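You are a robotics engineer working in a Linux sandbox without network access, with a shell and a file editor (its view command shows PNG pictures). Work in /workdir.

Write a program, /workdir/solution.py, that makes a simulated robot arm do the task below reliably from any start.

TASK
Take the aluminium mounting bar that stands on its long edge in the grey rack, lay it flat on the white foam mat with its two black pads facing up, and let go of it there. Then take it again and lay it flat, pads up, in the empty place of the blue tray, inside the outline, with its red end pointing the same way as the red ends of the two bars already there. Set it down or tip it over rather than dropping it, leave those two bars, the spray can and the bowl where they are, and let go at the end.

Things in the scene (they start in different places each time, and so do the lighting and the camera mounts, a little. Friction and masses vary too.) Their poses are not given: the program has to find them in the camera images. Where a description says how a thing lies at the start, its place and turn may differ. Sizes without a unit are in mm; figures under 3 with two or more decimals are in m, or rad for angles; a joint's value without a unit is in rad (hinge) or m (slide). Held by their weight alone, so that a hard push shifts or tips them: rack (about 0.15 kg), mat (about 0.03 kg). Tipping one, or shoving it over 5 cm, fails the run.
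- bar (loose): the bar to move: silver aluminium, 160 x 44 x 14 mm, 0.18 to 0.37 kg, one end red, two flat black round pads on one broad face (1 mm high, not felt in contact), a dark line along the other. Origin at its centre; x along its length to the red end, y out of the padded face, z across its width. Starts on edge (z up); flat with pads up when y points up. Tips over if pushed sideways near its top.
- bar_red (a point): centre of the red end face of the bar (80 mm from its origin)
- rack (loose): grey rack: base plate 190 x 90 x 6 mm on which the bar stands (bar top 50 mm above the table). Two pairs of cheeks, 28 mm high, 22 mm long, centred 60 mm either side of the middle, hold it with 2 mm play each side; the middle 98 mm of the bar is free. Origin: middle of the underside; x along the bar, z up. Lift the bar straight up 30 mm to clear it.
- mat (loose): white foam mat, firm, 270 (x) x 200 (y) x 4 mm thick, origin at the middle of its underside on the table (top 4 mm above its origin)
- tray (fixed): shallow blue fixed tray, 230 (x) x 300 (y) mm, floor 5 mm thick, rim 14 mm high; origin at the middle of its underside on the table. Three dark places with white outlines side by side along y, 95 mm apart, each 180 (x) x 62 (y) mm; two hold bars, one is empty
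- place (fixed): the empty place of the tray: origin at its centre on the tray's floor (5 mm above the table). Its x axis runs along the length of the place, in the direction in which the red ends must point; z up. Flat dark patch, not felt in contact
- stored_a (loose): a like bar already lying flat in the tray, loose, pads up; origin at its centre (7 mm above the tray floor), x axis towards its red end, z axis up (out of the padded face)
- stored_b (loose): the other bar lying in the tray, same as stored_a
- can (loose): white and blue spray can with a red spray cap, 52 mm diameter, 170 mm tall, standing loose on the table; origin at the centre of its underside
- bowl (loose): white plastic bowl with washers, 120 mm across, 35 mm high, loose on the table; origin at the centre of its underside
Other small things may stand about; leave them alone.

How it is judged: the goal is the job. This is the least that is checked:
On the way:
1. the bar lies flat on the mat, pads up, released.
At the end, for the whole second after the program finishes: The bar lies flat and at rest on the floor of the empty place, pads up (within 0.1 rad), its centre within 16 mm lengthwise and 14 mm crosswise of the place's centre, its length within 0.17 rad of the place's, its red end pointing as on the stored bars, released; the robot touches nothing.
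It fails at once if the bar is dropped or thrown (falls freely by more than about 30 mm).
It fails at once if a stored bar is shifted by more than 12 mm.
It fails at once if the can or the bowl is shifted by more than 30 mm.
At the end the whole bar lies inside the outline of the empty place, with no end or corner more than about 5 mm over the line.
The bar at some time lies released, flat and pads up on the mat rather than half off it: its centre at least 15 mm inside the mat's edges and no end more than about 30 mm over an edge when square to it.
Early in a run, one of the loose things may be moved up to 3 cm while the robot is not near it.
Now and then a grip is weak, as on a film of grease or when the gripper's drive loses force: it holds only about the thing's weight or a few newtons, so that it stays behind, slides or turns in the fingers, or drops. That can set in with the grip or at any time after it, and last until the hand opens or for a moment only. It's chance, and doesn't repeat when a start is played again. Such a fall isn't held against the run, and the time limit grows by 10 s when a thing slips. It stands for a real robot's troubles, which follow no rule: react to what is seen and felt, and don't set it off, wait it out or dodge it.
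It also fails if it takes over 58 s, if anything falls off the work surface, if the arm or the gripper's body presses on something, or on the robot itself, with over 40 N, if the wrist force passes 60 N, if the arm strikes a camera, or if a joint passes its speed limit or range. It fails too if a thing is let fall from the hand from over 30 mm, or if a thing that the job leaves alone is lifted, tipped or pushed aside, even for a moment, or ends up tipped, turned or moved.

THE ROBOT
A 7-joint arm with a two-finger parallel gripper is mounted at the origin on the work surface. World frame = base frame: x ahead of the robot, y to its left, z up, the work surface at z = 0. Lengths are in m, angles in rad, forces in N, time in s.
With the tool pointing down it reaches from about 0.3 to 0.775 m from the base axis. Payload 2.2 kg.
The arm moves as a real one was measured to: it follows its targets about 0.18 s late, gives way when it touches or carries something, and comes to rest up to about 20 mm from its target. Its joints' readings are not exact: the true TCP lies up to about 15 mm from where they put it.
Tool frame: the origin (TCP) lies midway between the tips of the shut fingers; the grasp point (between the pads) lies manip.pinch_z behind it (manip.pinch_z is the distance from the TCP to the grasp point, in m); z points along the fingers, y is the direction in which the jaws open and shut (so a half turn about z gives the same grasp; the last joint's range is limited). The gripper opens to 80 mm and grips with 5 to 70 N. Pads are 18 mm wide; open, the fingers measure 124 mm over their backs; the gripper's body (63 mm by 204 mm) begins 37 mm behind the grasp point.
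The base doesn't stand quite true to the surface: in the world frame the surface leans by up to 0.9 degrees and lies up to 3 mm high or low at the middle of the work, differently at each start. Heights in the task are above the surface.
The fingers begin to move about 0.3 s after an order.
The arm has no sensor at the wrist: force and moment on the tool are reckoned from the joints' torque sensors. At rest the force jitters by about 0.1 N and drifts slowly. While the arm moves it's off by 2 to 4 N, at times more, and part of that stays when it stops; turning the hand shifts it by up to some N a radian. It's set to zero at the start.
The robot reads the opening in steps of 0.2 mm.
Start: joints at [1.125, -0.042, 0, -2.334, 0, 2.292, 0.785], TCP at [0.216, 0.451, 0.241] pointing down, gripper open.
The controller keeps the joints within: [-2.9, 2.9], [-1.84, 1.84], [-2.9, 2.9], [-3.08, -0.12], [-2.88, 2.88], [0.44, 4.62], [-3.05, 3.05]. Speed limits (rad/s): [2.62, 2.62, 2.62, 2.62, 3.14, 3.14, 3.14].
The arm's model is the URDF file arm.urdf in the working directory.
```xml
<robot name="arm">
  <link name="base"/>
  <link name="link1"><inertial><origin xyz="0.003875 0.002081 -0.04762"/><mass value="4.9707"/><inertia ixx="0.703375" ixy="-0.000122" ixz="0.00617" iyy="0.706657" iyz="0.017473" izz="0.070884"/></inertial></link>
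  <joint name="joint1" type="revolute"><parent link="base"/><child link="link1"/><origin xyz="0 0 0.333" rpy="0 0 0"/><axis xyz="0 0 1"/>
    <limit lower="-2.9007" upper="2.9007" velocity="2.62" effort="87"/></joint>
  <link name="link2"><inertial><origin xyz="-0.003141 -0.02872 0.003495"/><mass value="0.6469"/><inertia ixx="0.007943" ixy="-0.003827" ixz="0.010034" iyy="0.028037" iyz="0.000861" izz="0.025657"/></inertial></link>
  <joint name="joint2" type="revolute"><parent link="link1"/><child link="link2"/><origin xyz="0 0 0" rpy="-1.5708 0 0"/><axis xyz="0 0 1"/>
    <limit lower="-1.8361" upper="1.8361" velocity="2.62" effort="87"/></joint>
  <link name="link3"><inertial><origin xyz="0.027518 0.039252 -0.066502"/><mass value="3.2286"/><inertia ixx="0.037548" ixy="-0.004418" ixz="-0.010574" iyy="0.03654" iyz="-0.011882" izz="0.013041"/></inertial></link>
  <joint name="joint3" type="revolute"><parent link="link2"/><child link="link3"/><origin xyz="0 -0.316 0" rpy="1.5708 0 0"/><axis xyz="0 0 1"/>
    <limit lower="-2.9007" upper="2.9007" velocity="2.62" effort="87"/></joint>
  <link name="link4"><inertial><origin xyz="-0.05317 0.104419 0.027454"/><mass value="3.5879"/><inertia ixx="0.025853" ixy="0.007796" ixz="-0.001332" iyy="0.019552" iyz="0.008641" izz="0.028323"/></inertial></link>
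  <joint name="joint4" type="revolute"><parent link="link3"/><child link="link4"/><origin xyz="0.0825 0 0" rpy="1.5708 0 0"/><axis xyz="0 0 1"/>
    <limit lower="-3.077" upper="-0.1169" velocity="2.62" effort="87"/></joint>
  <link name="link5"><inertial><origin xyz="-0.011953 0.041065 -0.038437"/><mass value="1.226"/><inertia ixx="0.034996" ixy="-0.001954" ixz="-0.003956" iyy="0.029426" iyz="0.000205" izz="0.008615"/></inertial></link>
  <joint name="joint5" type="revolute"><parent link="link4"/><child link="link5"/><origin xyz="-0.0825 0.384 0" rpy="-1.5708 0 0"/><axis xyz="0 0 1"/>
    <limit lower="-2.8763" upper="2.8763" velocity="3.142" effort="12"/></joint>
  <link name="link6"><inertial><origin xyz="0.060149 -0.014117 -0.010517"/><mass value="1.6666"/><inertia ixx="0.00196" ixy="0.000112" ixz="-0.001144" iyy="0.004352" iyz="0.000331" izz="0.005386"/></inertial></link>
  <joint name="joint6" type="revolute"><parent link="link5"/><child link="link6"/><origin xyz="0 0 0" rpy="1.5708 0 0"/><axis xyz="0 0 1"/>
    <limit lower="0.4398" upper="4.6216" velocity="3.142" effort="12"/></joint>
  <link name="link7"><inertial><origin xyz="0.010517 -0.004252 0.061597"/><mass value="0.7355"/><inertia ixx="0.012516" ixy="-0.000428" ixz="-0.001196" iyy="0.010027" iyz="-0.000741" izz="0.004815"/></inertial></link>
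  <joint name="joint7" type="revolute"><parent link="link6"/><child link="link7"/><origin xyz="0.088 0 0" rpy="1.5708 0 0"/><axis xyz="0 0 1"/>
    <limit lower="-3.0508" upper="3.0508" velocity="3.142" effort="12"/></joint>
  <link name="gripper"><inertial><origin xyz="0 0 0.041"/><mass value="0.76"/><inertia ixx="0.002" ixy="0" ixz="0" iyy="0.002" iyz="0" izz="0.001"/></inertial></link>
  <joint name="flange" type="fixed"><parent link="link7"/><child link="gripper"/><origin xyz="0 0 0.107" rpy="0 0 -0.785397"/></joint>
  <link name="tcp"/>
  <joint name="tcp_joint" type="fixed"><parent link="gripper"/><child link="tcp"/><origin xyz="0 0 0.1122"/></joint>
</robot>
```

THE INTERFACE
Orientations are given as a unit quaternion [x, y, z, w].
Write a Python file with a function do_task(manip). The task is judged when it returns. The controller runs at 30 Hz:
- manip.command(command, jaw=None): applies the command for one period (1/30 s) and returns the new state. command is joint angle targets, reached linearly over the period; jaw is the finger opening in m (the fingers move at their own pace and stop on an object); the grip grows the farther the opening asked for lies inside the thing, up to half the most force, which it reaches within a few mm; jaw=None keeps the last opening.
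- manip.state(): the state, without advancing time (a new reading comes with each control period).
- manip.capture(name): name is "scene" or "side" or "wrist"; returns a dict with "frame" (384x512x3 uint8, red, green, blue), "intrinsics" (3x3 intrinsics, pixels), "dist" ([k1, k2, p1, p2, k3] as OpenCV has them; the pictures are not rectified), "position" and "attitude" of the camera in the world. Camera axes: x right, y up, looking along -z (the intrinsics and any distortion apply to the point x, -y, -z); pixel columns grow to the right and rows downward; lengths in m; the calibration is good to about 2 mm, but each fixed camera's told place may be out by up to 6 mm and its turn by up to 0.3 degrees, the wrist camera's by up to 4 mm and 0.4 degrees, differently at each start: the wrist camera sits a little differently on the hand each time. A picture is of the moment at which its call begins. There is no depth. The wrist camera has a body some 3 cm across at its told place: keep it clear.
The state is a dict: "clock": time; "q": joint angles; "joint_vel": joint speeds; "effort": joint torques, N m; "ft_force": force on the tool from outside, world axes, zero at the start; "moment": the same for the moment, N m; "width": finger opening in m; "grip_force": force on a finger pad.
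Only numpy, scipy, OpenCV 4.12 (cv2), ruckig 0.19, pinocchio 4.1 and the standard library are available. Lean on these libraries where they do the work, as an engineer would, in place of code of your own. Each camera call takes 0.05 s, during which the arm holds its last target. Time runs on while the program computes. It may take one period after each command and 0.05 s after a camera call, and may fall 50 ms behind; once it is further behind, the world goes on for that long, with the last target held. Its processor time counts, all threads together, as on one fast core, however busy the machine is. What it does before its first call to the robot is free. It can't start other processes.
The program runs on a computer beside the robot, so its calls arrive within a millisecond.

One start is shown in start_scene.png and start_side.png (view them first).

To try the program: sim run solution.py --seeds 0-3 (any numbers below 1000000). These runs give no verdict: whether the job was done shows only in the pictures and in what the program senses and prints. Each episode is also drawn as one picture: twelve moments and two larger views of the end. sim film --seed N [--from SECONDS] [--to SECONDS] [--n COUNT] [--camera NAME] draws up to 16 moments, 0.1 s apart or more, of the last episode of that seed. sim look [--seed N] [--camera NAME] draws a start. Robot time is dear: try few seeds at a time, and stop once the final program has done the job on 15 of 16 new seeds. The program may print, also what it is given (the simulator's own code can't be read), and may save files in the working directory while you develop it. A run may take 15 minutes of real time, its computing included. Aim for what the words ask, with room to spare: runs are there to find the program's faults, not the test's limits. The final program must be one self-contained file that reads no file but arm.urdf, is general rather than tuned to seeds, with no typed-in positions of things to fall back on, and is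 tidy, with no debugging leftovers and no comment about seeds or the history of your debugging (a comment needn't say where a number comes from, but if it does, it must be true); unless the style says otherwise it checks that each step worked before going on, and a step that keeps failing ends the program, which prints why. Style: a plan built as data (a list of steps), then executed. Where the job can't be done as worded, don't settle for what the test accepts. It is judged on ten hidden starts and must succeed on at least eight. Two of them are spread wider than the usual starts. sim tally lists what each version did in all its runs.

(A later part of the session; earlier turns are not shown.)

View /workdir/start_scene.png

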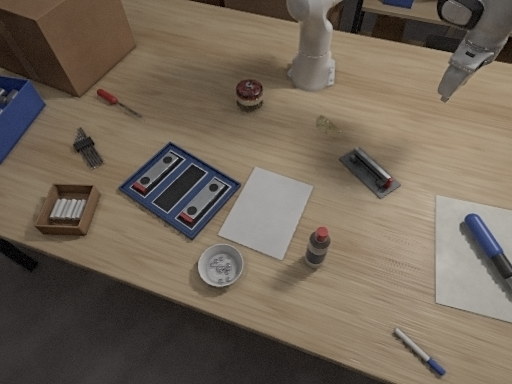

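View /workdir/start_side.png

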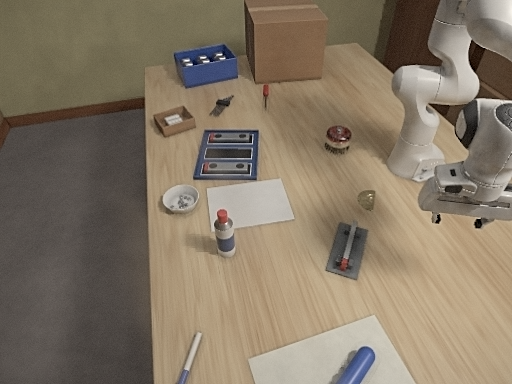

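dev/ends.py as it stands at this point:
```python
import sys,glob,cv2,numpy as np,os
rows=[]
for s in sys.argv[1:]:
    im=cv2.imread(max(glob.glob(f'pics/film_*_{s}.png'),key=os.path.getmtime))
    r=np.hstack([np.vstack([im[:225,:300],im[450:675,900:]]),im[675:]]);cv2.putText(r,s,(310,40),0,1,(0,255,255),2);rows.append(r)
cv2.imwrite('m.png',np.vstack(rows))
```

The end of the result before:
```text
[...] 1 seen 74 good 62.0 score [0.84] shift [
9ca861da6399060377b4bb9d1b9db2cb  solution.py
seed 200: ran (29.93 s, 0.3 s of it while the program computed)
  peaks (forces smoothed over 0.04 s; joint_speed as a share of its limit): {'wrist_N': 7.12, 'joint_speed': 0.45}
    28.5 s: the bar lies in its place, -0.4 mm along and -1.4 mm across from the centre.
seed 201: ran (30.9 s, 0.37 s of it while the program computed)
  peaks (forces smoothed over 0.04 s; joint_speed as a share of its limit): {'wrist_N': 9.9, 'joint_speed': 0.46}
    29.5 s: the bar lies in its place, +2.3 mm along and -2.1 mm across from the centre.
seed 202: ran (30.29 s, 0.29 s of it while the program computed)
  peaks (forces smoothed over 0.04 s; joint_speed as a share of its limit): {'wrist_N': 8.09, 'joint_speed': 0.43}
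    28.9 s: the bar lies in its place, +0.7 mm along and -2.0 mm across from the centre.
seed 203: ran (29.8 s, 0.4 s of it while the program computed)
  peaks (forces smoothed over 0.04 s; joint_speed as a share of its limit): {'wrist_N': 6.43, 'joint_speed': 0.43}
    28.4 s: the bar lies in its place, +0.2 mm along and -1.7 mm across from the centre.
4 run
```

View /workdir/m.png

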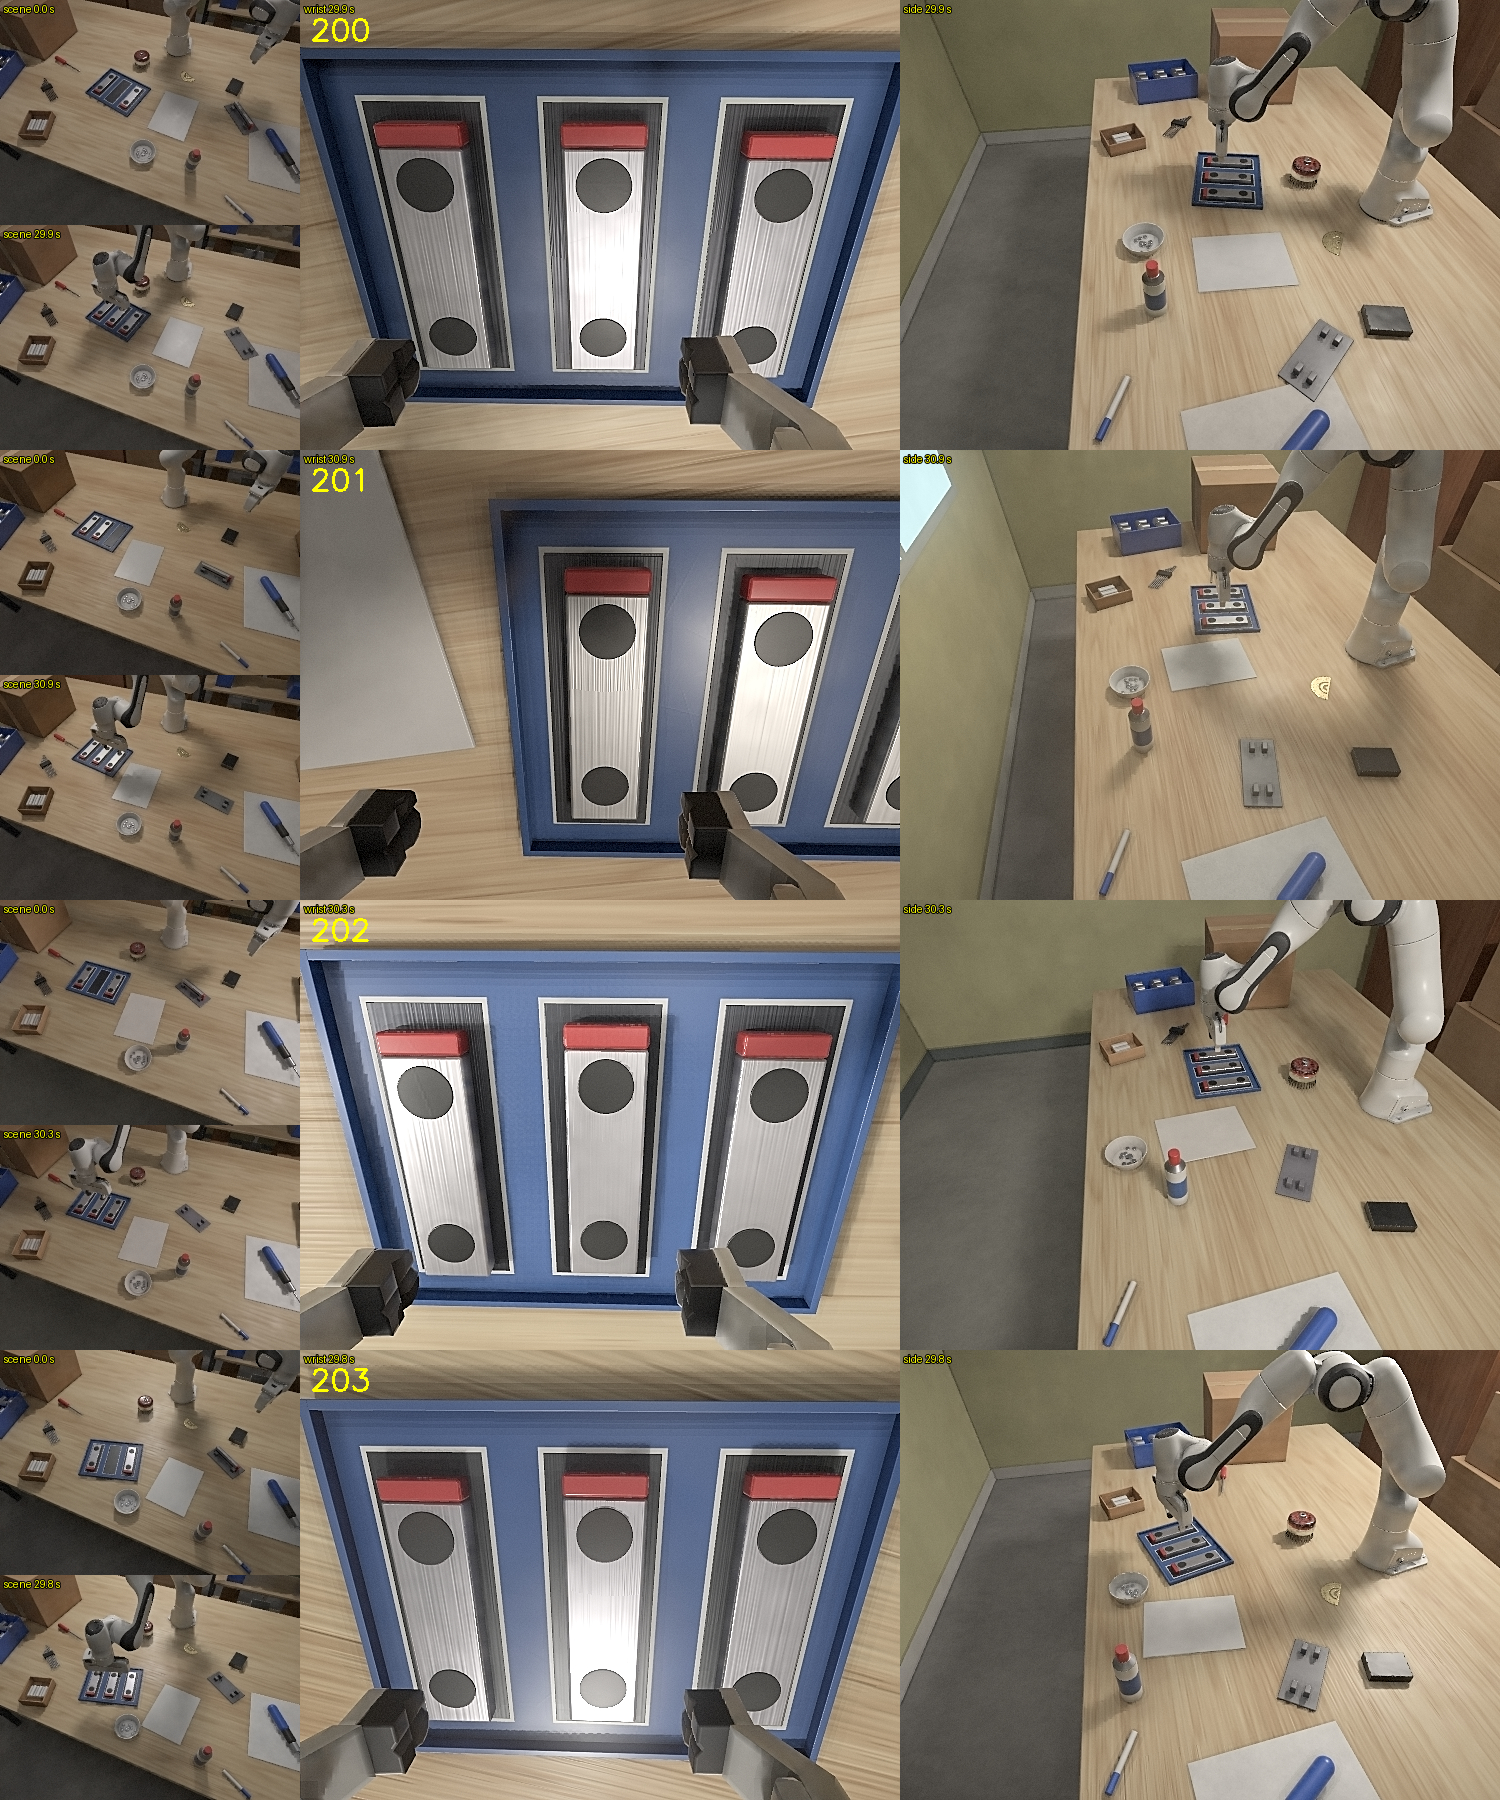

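```bash
cd /workdir; sim run solution.py --seeds 204-207 | grep -v "drawn\|printed:"; python3 dev/ends.py 204 205 206 207; cp m.png m1.png; sim run solution.py --seeds 208-211 | grep -v "drawn\|printed:"; python3 dev/ends.py 208 209 210 211
```

View /workdir/m1.png

View /workdir/m.png

```text
seed 204: ran (30.93 s, 0.37 s of it while the program computed)
  peaks (forces smoothed over 0.04 s; joint_speed as a share of its limit): {'wrist_N': 7.22, 'joint_speed': 0.44}
    29.5 s: the bar lies in its place, +0.6 mm along and -1.0 mm across from the centre.
seed 205: ran (29.74 s, 0.34 s of it while the program computed)
  peaks (forces smoothed over 0.04 s; joint_speed as a share of its limit): {'wrist_N': 6.93, 'joint_speed': 0.46}
    28.3 s: the bar lies in its place, +2.2 mm along and -1.2 mm across from the centre.
seed 206: ran (31.86 s, 0.29 s of it while the program computed)
  peaks (forces smoothed over 0.04 s; joint_speed as a share of its limit): {'wrist_N': 7.59, 'joint_speed': 0.42}
    30.4 s: the bar lies in its place, -0.2 mm along and -2.7 mm across from the centre.
seed 207: ran (30.55 s, 0.48 s of it while the program computed)
  peaks (forces smoothed over 0.04 s; joint_speed as a share of its limit): {'wrist_N': 8.17, 'joint_speed': 0.45}
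    29.1 s: the bar lies in its place, +0.5 mm along and -1.4 mm across from the centre.
4 run
seed 208: ran (31.17 s, 0.33 s of it while the program computed)
  peaks (forces smoothed over 0.04 s; joint_speed as a share of its limit): {'wrist_N': 6.99, 'joint_speed': 0.39}
    29.8 s: the bar lies in its place, +0.6 mm along and -1.7 mm across from the centre.
seed 209: ran (30.87 s, 0.38 s of it while the program computed)
  peaks (forces smoothed over 0.04 s; joint_speed as a share of its limit): {'wrist_N': 7.84, 'joint_speed': 0.43}
    29.5 s: the bar lies in its place, +1.0 mm along and -2.3 mm across from the centre.
seed 210: ran (31.41 s, 0.34 s of it while the program computed)
  peaks (forces smoothed over 0.04 s; joint_speed as a share of its limit): {'wrist_N': 6.29, 'joint_speed': 0.43}
    30.0 s: the bar lies in its place, +4.2 mm along and -1.6 mm across from the centre.
seed 211: ran (30.1 s, 0.3 s of it while the program computed)
  peaks (forces smoothed over 0.04 s; joint_speed as a share of its limit): {'wrist_N': 8.23, 'joint_speed': 0.44}
    28.7 s: the bar lies in its place, -0.4 mm along and -1.5 mm across from the centre.
4 run
```

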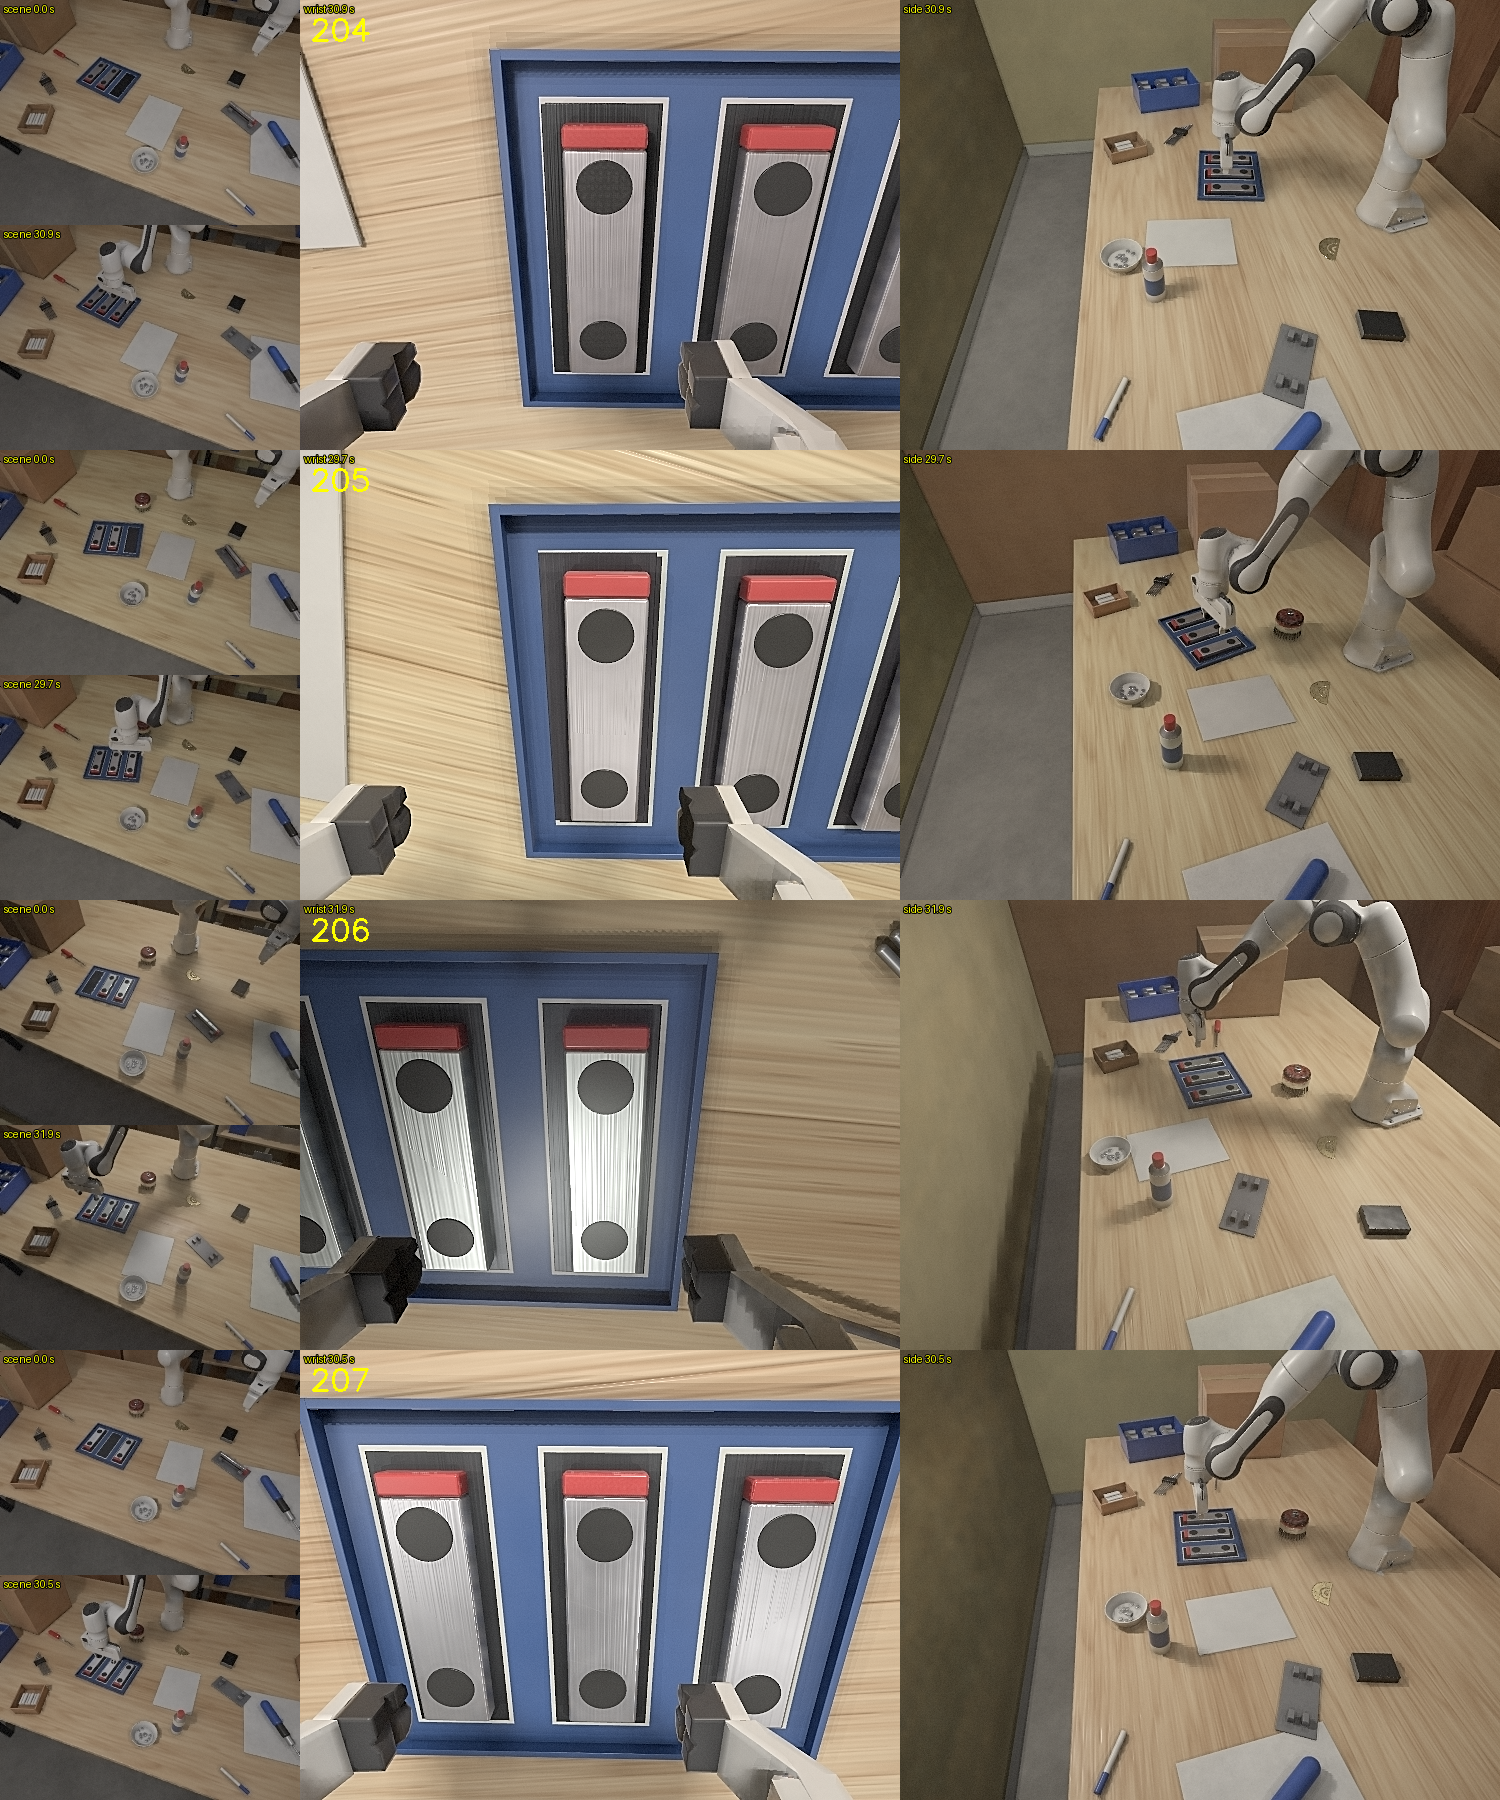

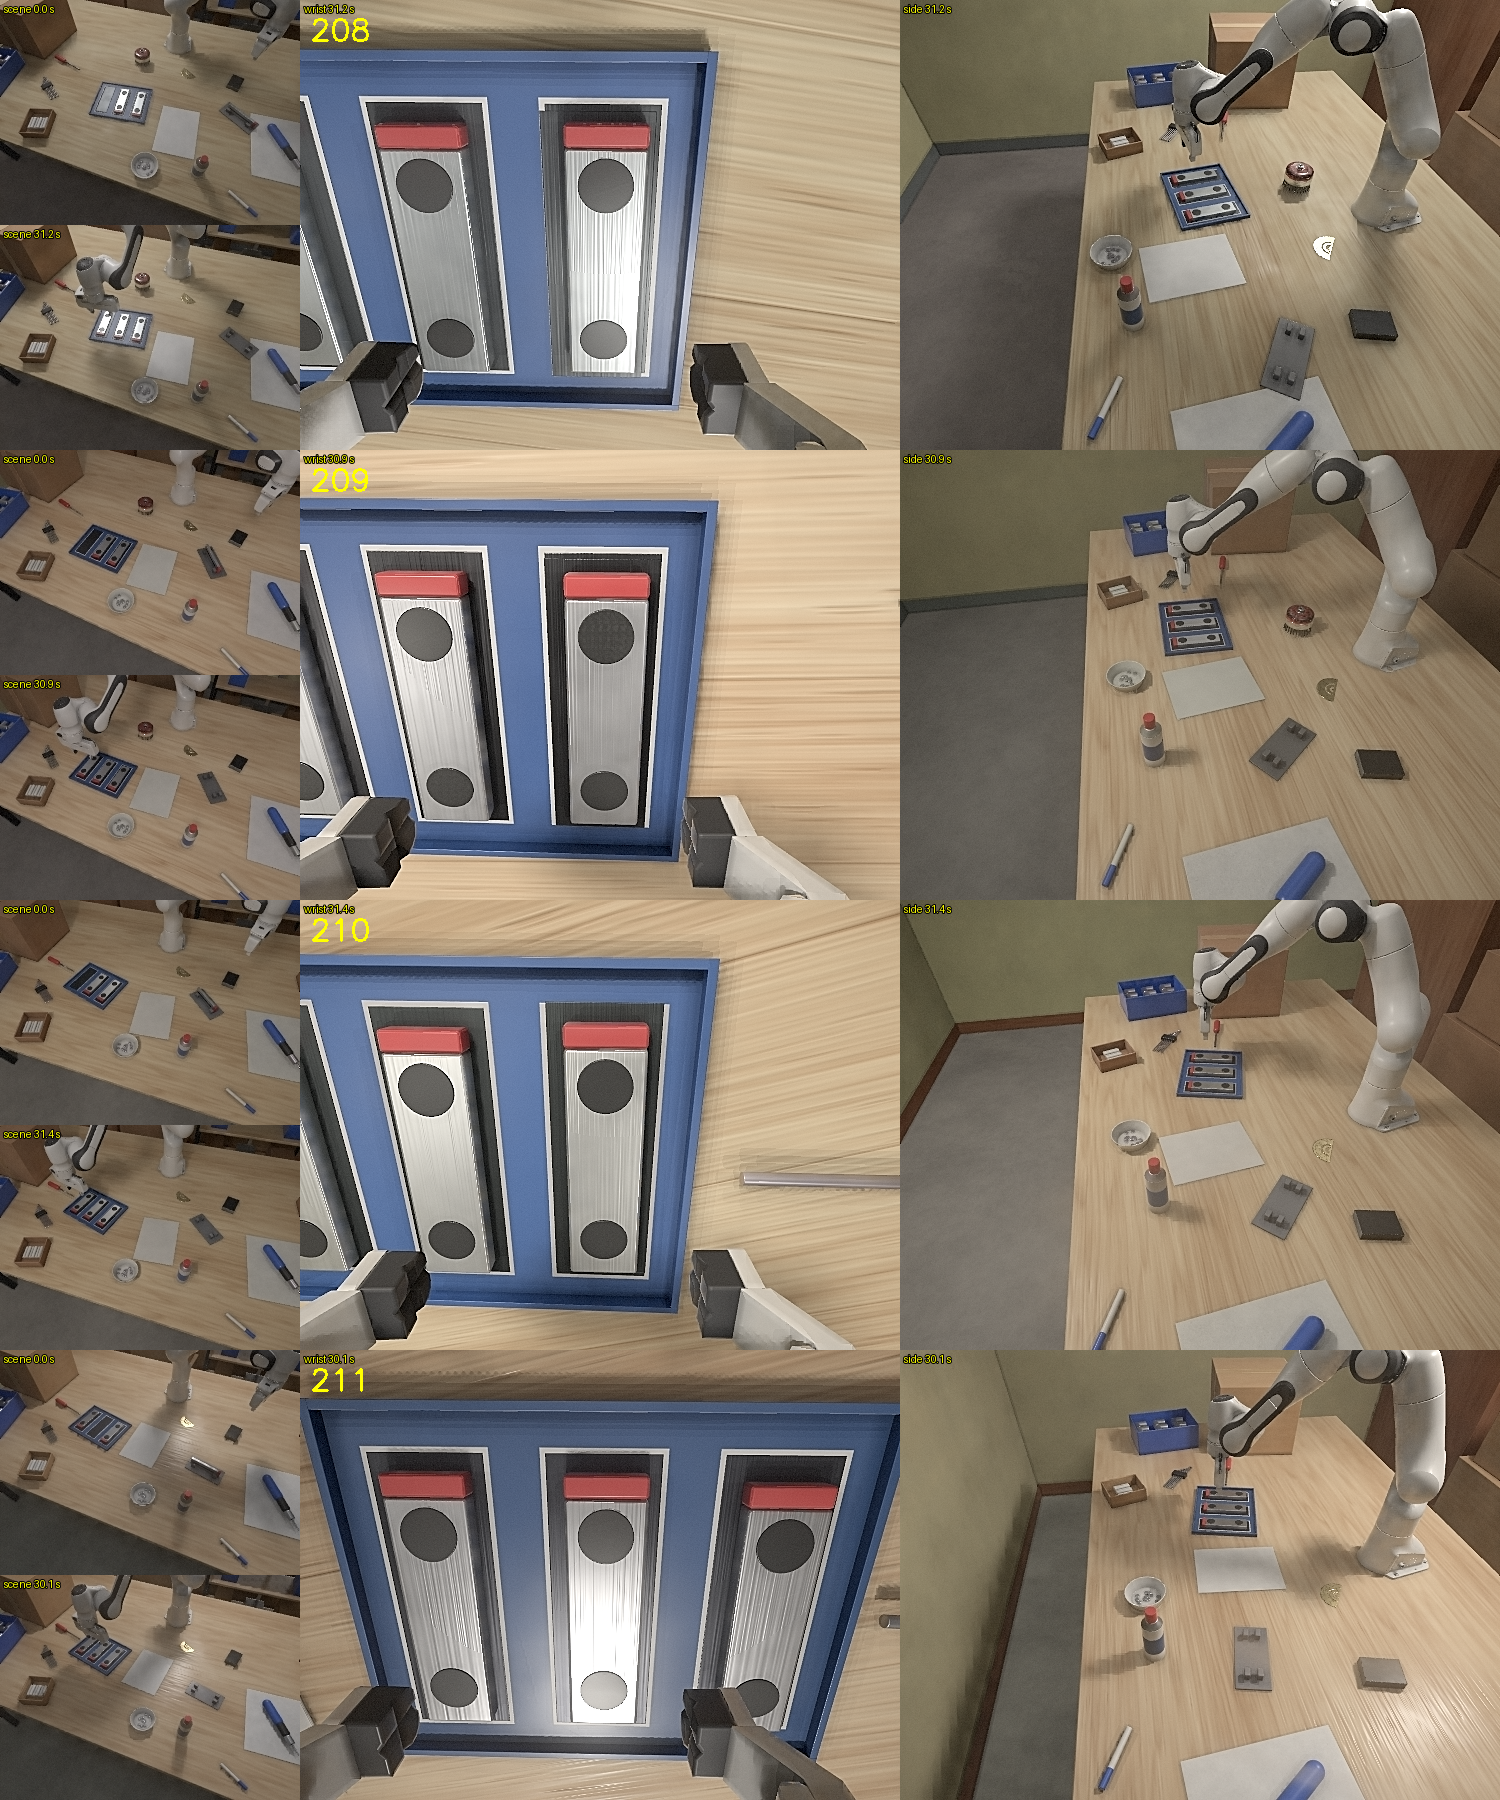

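```bash
cd /workdir; sim run solution.py --seeds 212-215 | grep -v "drawn\|printed:"; python3 dev/ends.py 212 213 214 215; md5sum solution.py; sim tally; grep -n -i "seed\|debug\|pickle\|open(" solution.py; wc -l solution.py
```

View /workdir/m.png

```text
seed 212: ran (30.66 s, 0.36 s of it while the program computed)
  peaks (forces smoothed over 0.04 s; joint_speed as a share of its limit): {'wrist_N': 7.25, 'joint_speed': 0.45}
    29.2 s: the bar lies in its place, -0.7 mm along and -2.3 mm across from the centre.
seed 213: ran (29.91 s, 0.34 s of it while the program computed)
  peaks (forces smoothed over 0.04 s; joint_speed as a share of its limit): {'wrist_N': 7.83, 'joint_speed': 0.44}
    28.5 s: the bar lies in its place, +0.2 mm along and -1.1 mm across from the centre.
seed 214: ran (30.75 s, 0.38 s of it while the program computed)
  peaks (forces smoothed over 0.04 s; joint_speed as a share of its limit): {'wrist_N': 7.95, 'joint_speed': 0.48}
    29.3 s: the bar lies in its place, +0.8 mm along and -2.4 mm across from the centre.
seed 215: ran (30.22 s, 0.35 s of it while the program computed)
  peaks (forces smoothed over 0.04 s; joint_speed as a share of its limit): {'wrist_N': 8.17, 'joint_speed': 0.41}
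    28.8 s: the bar lies in its place, +0.7 mm along and -1.2 mm across from the centre.
4 run
9ca861da6399060377b4bb9d1b9db2cb  solution.py
versions 1-3: 4 runs
version 4, dev/recorded.py: 4 runs, on seeds 1-4; peak wrist force 9 N, highest fall 4 mm, largest shift of a thing to be left alone 0 mm
version 5, dev/recorded.py: 6 runs, on seeds 5-10; peak wrist force 12 N, highest fall 2 mm, largest shift of a thing to be left alone 0 mm
version 6, dev/faulty.py: 1 runs, on seeds 11; peak wrist force 9 N, highest fall 0 mm, largest shift of a thing to be left alone 5 mm
version 7, dev/faulty.py: 1 runs, on seeds 11; peak wrist force 9 N, highest fall 32 mm, largest shift of a thing to be left alone 2 mm
version 8, dev/faulty.py: 1 runs, on seeds 14; peak wrist force 10 N, highest fall 17 mm, largest shift of a thing to be left alone 0 mm
version 9, dev/faulty.py: 1 runs, on seeds 14; peak wrist force 14 N, highest fall 1 mm, largest shift of a thing to be left alone 0 mm
version 10, dev/faulty.py: 1 runs, on seeds 14; peak wrist force 10 N, highest fall 0 mm, largest shift of a thing to be left alone 0 mm
version 11, dev/faulty.py: 1 runs, on seeds 14; peak wrist force 15 N, highest fall 1 mm, largest shift of a thing to be left alone 0 mm
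version 12, dev/faulty.py: 1 runs, on seeds 12; peak wrist force 9 N, highest fall 23 mm, largest shift of a thing to be left alone 4 mm
version 13, dev/faulty.py: 1 runs, on seeds 13; peak wrist force 9 N, highest fall 24 mm, largest shift of a thing to be left alone 3 mm
version 14, solution.py: 4 runs, on seeds 100-103; peak wrist force 8 N, highest fall 2 mm, largest shift of a thing to be left alone 0 mm
version 15, solution.py as it stands: 16 runs, on seeds 200-215; peak wrist force 10 N, highest fall 2 mm, largest shift of a thing to be left alone 1 mm
1152 solution.py
```

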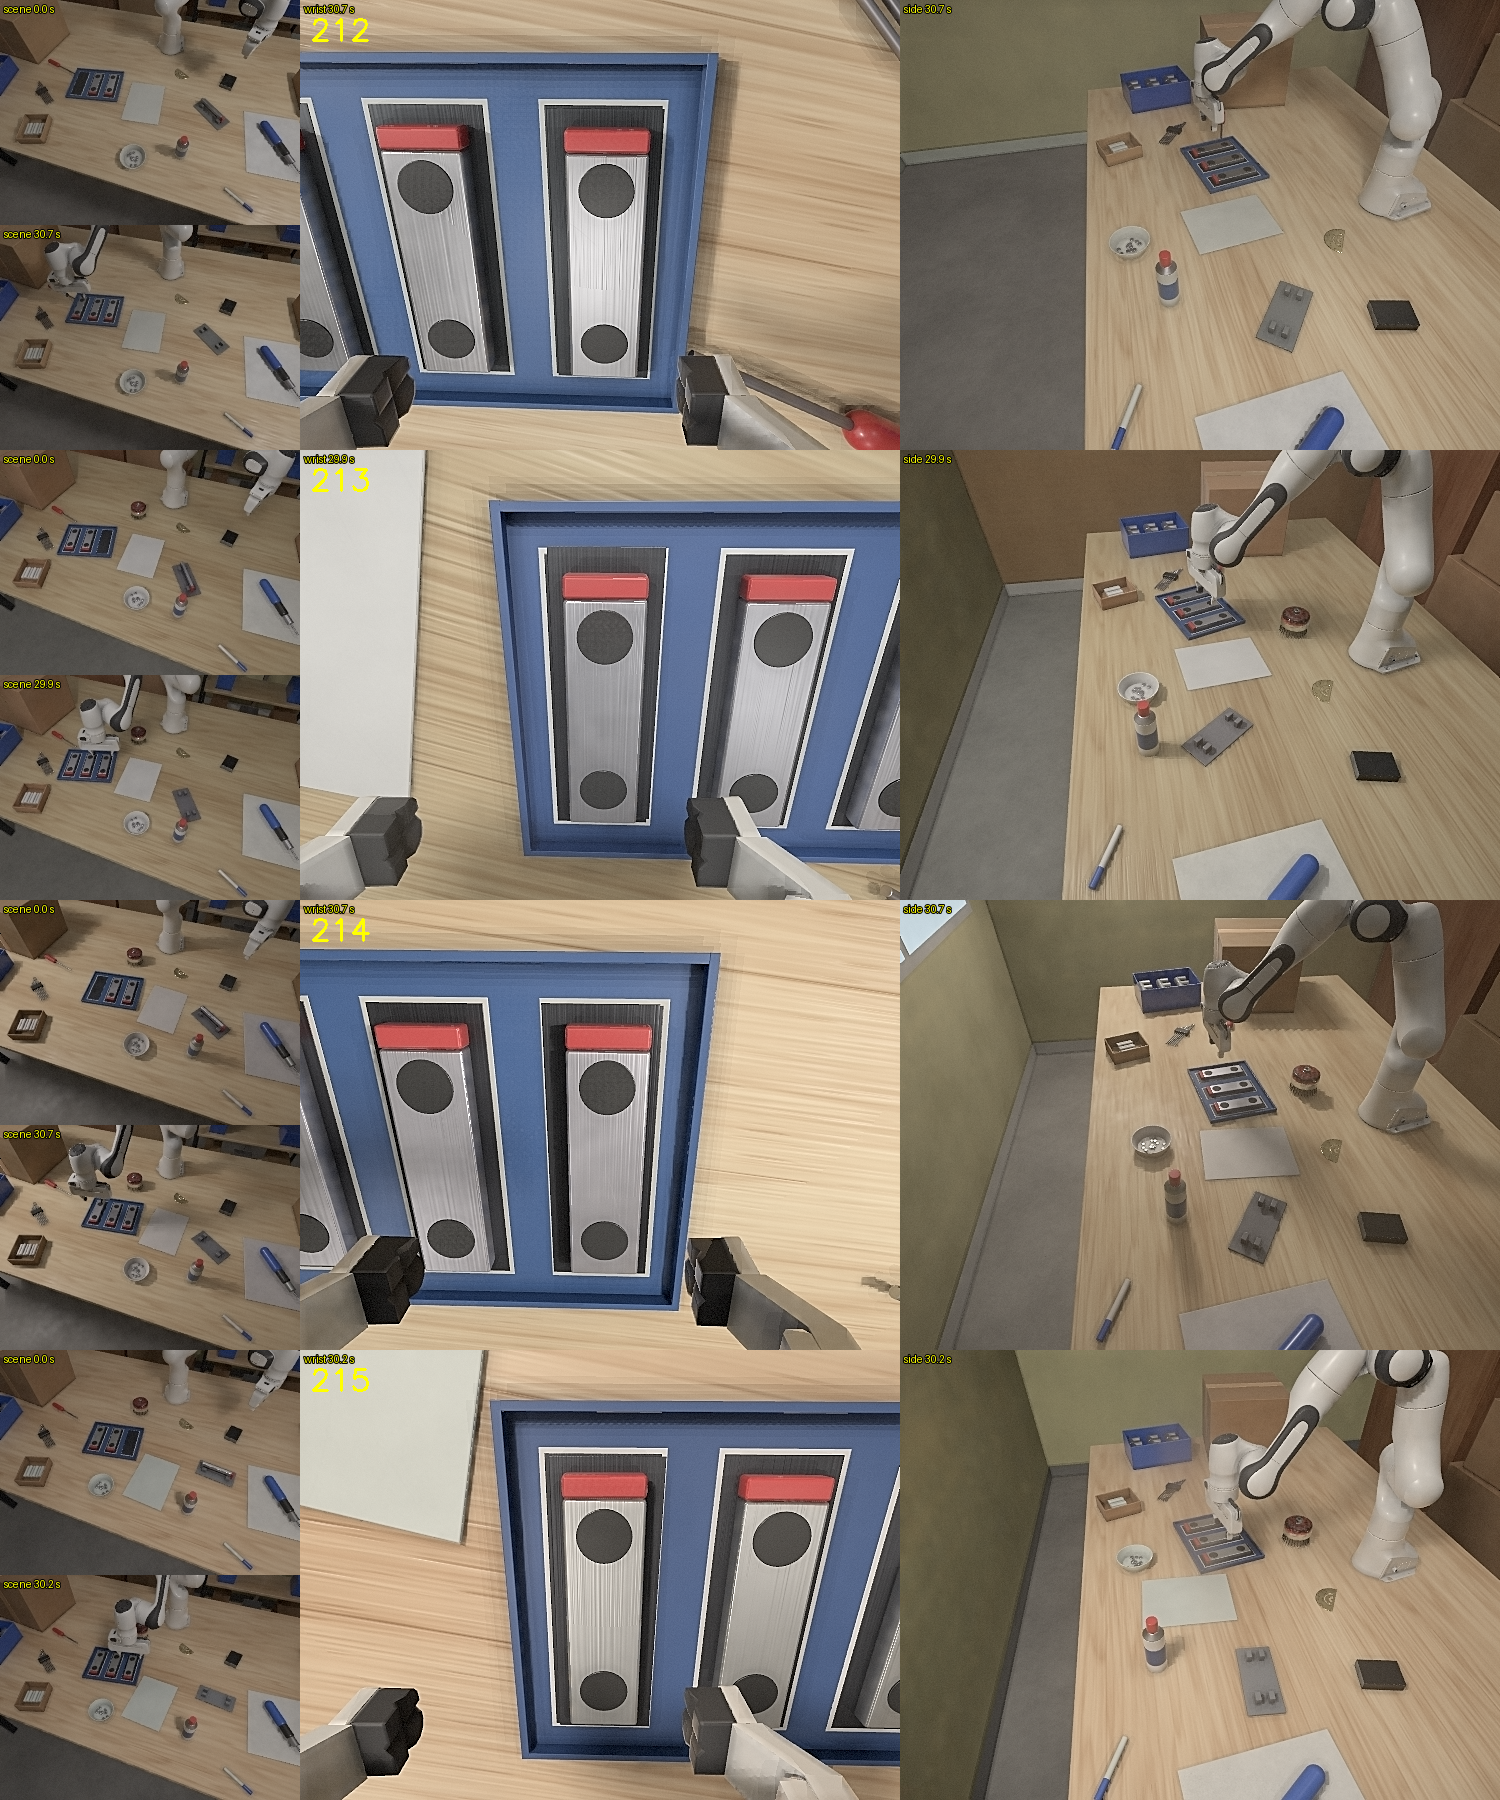

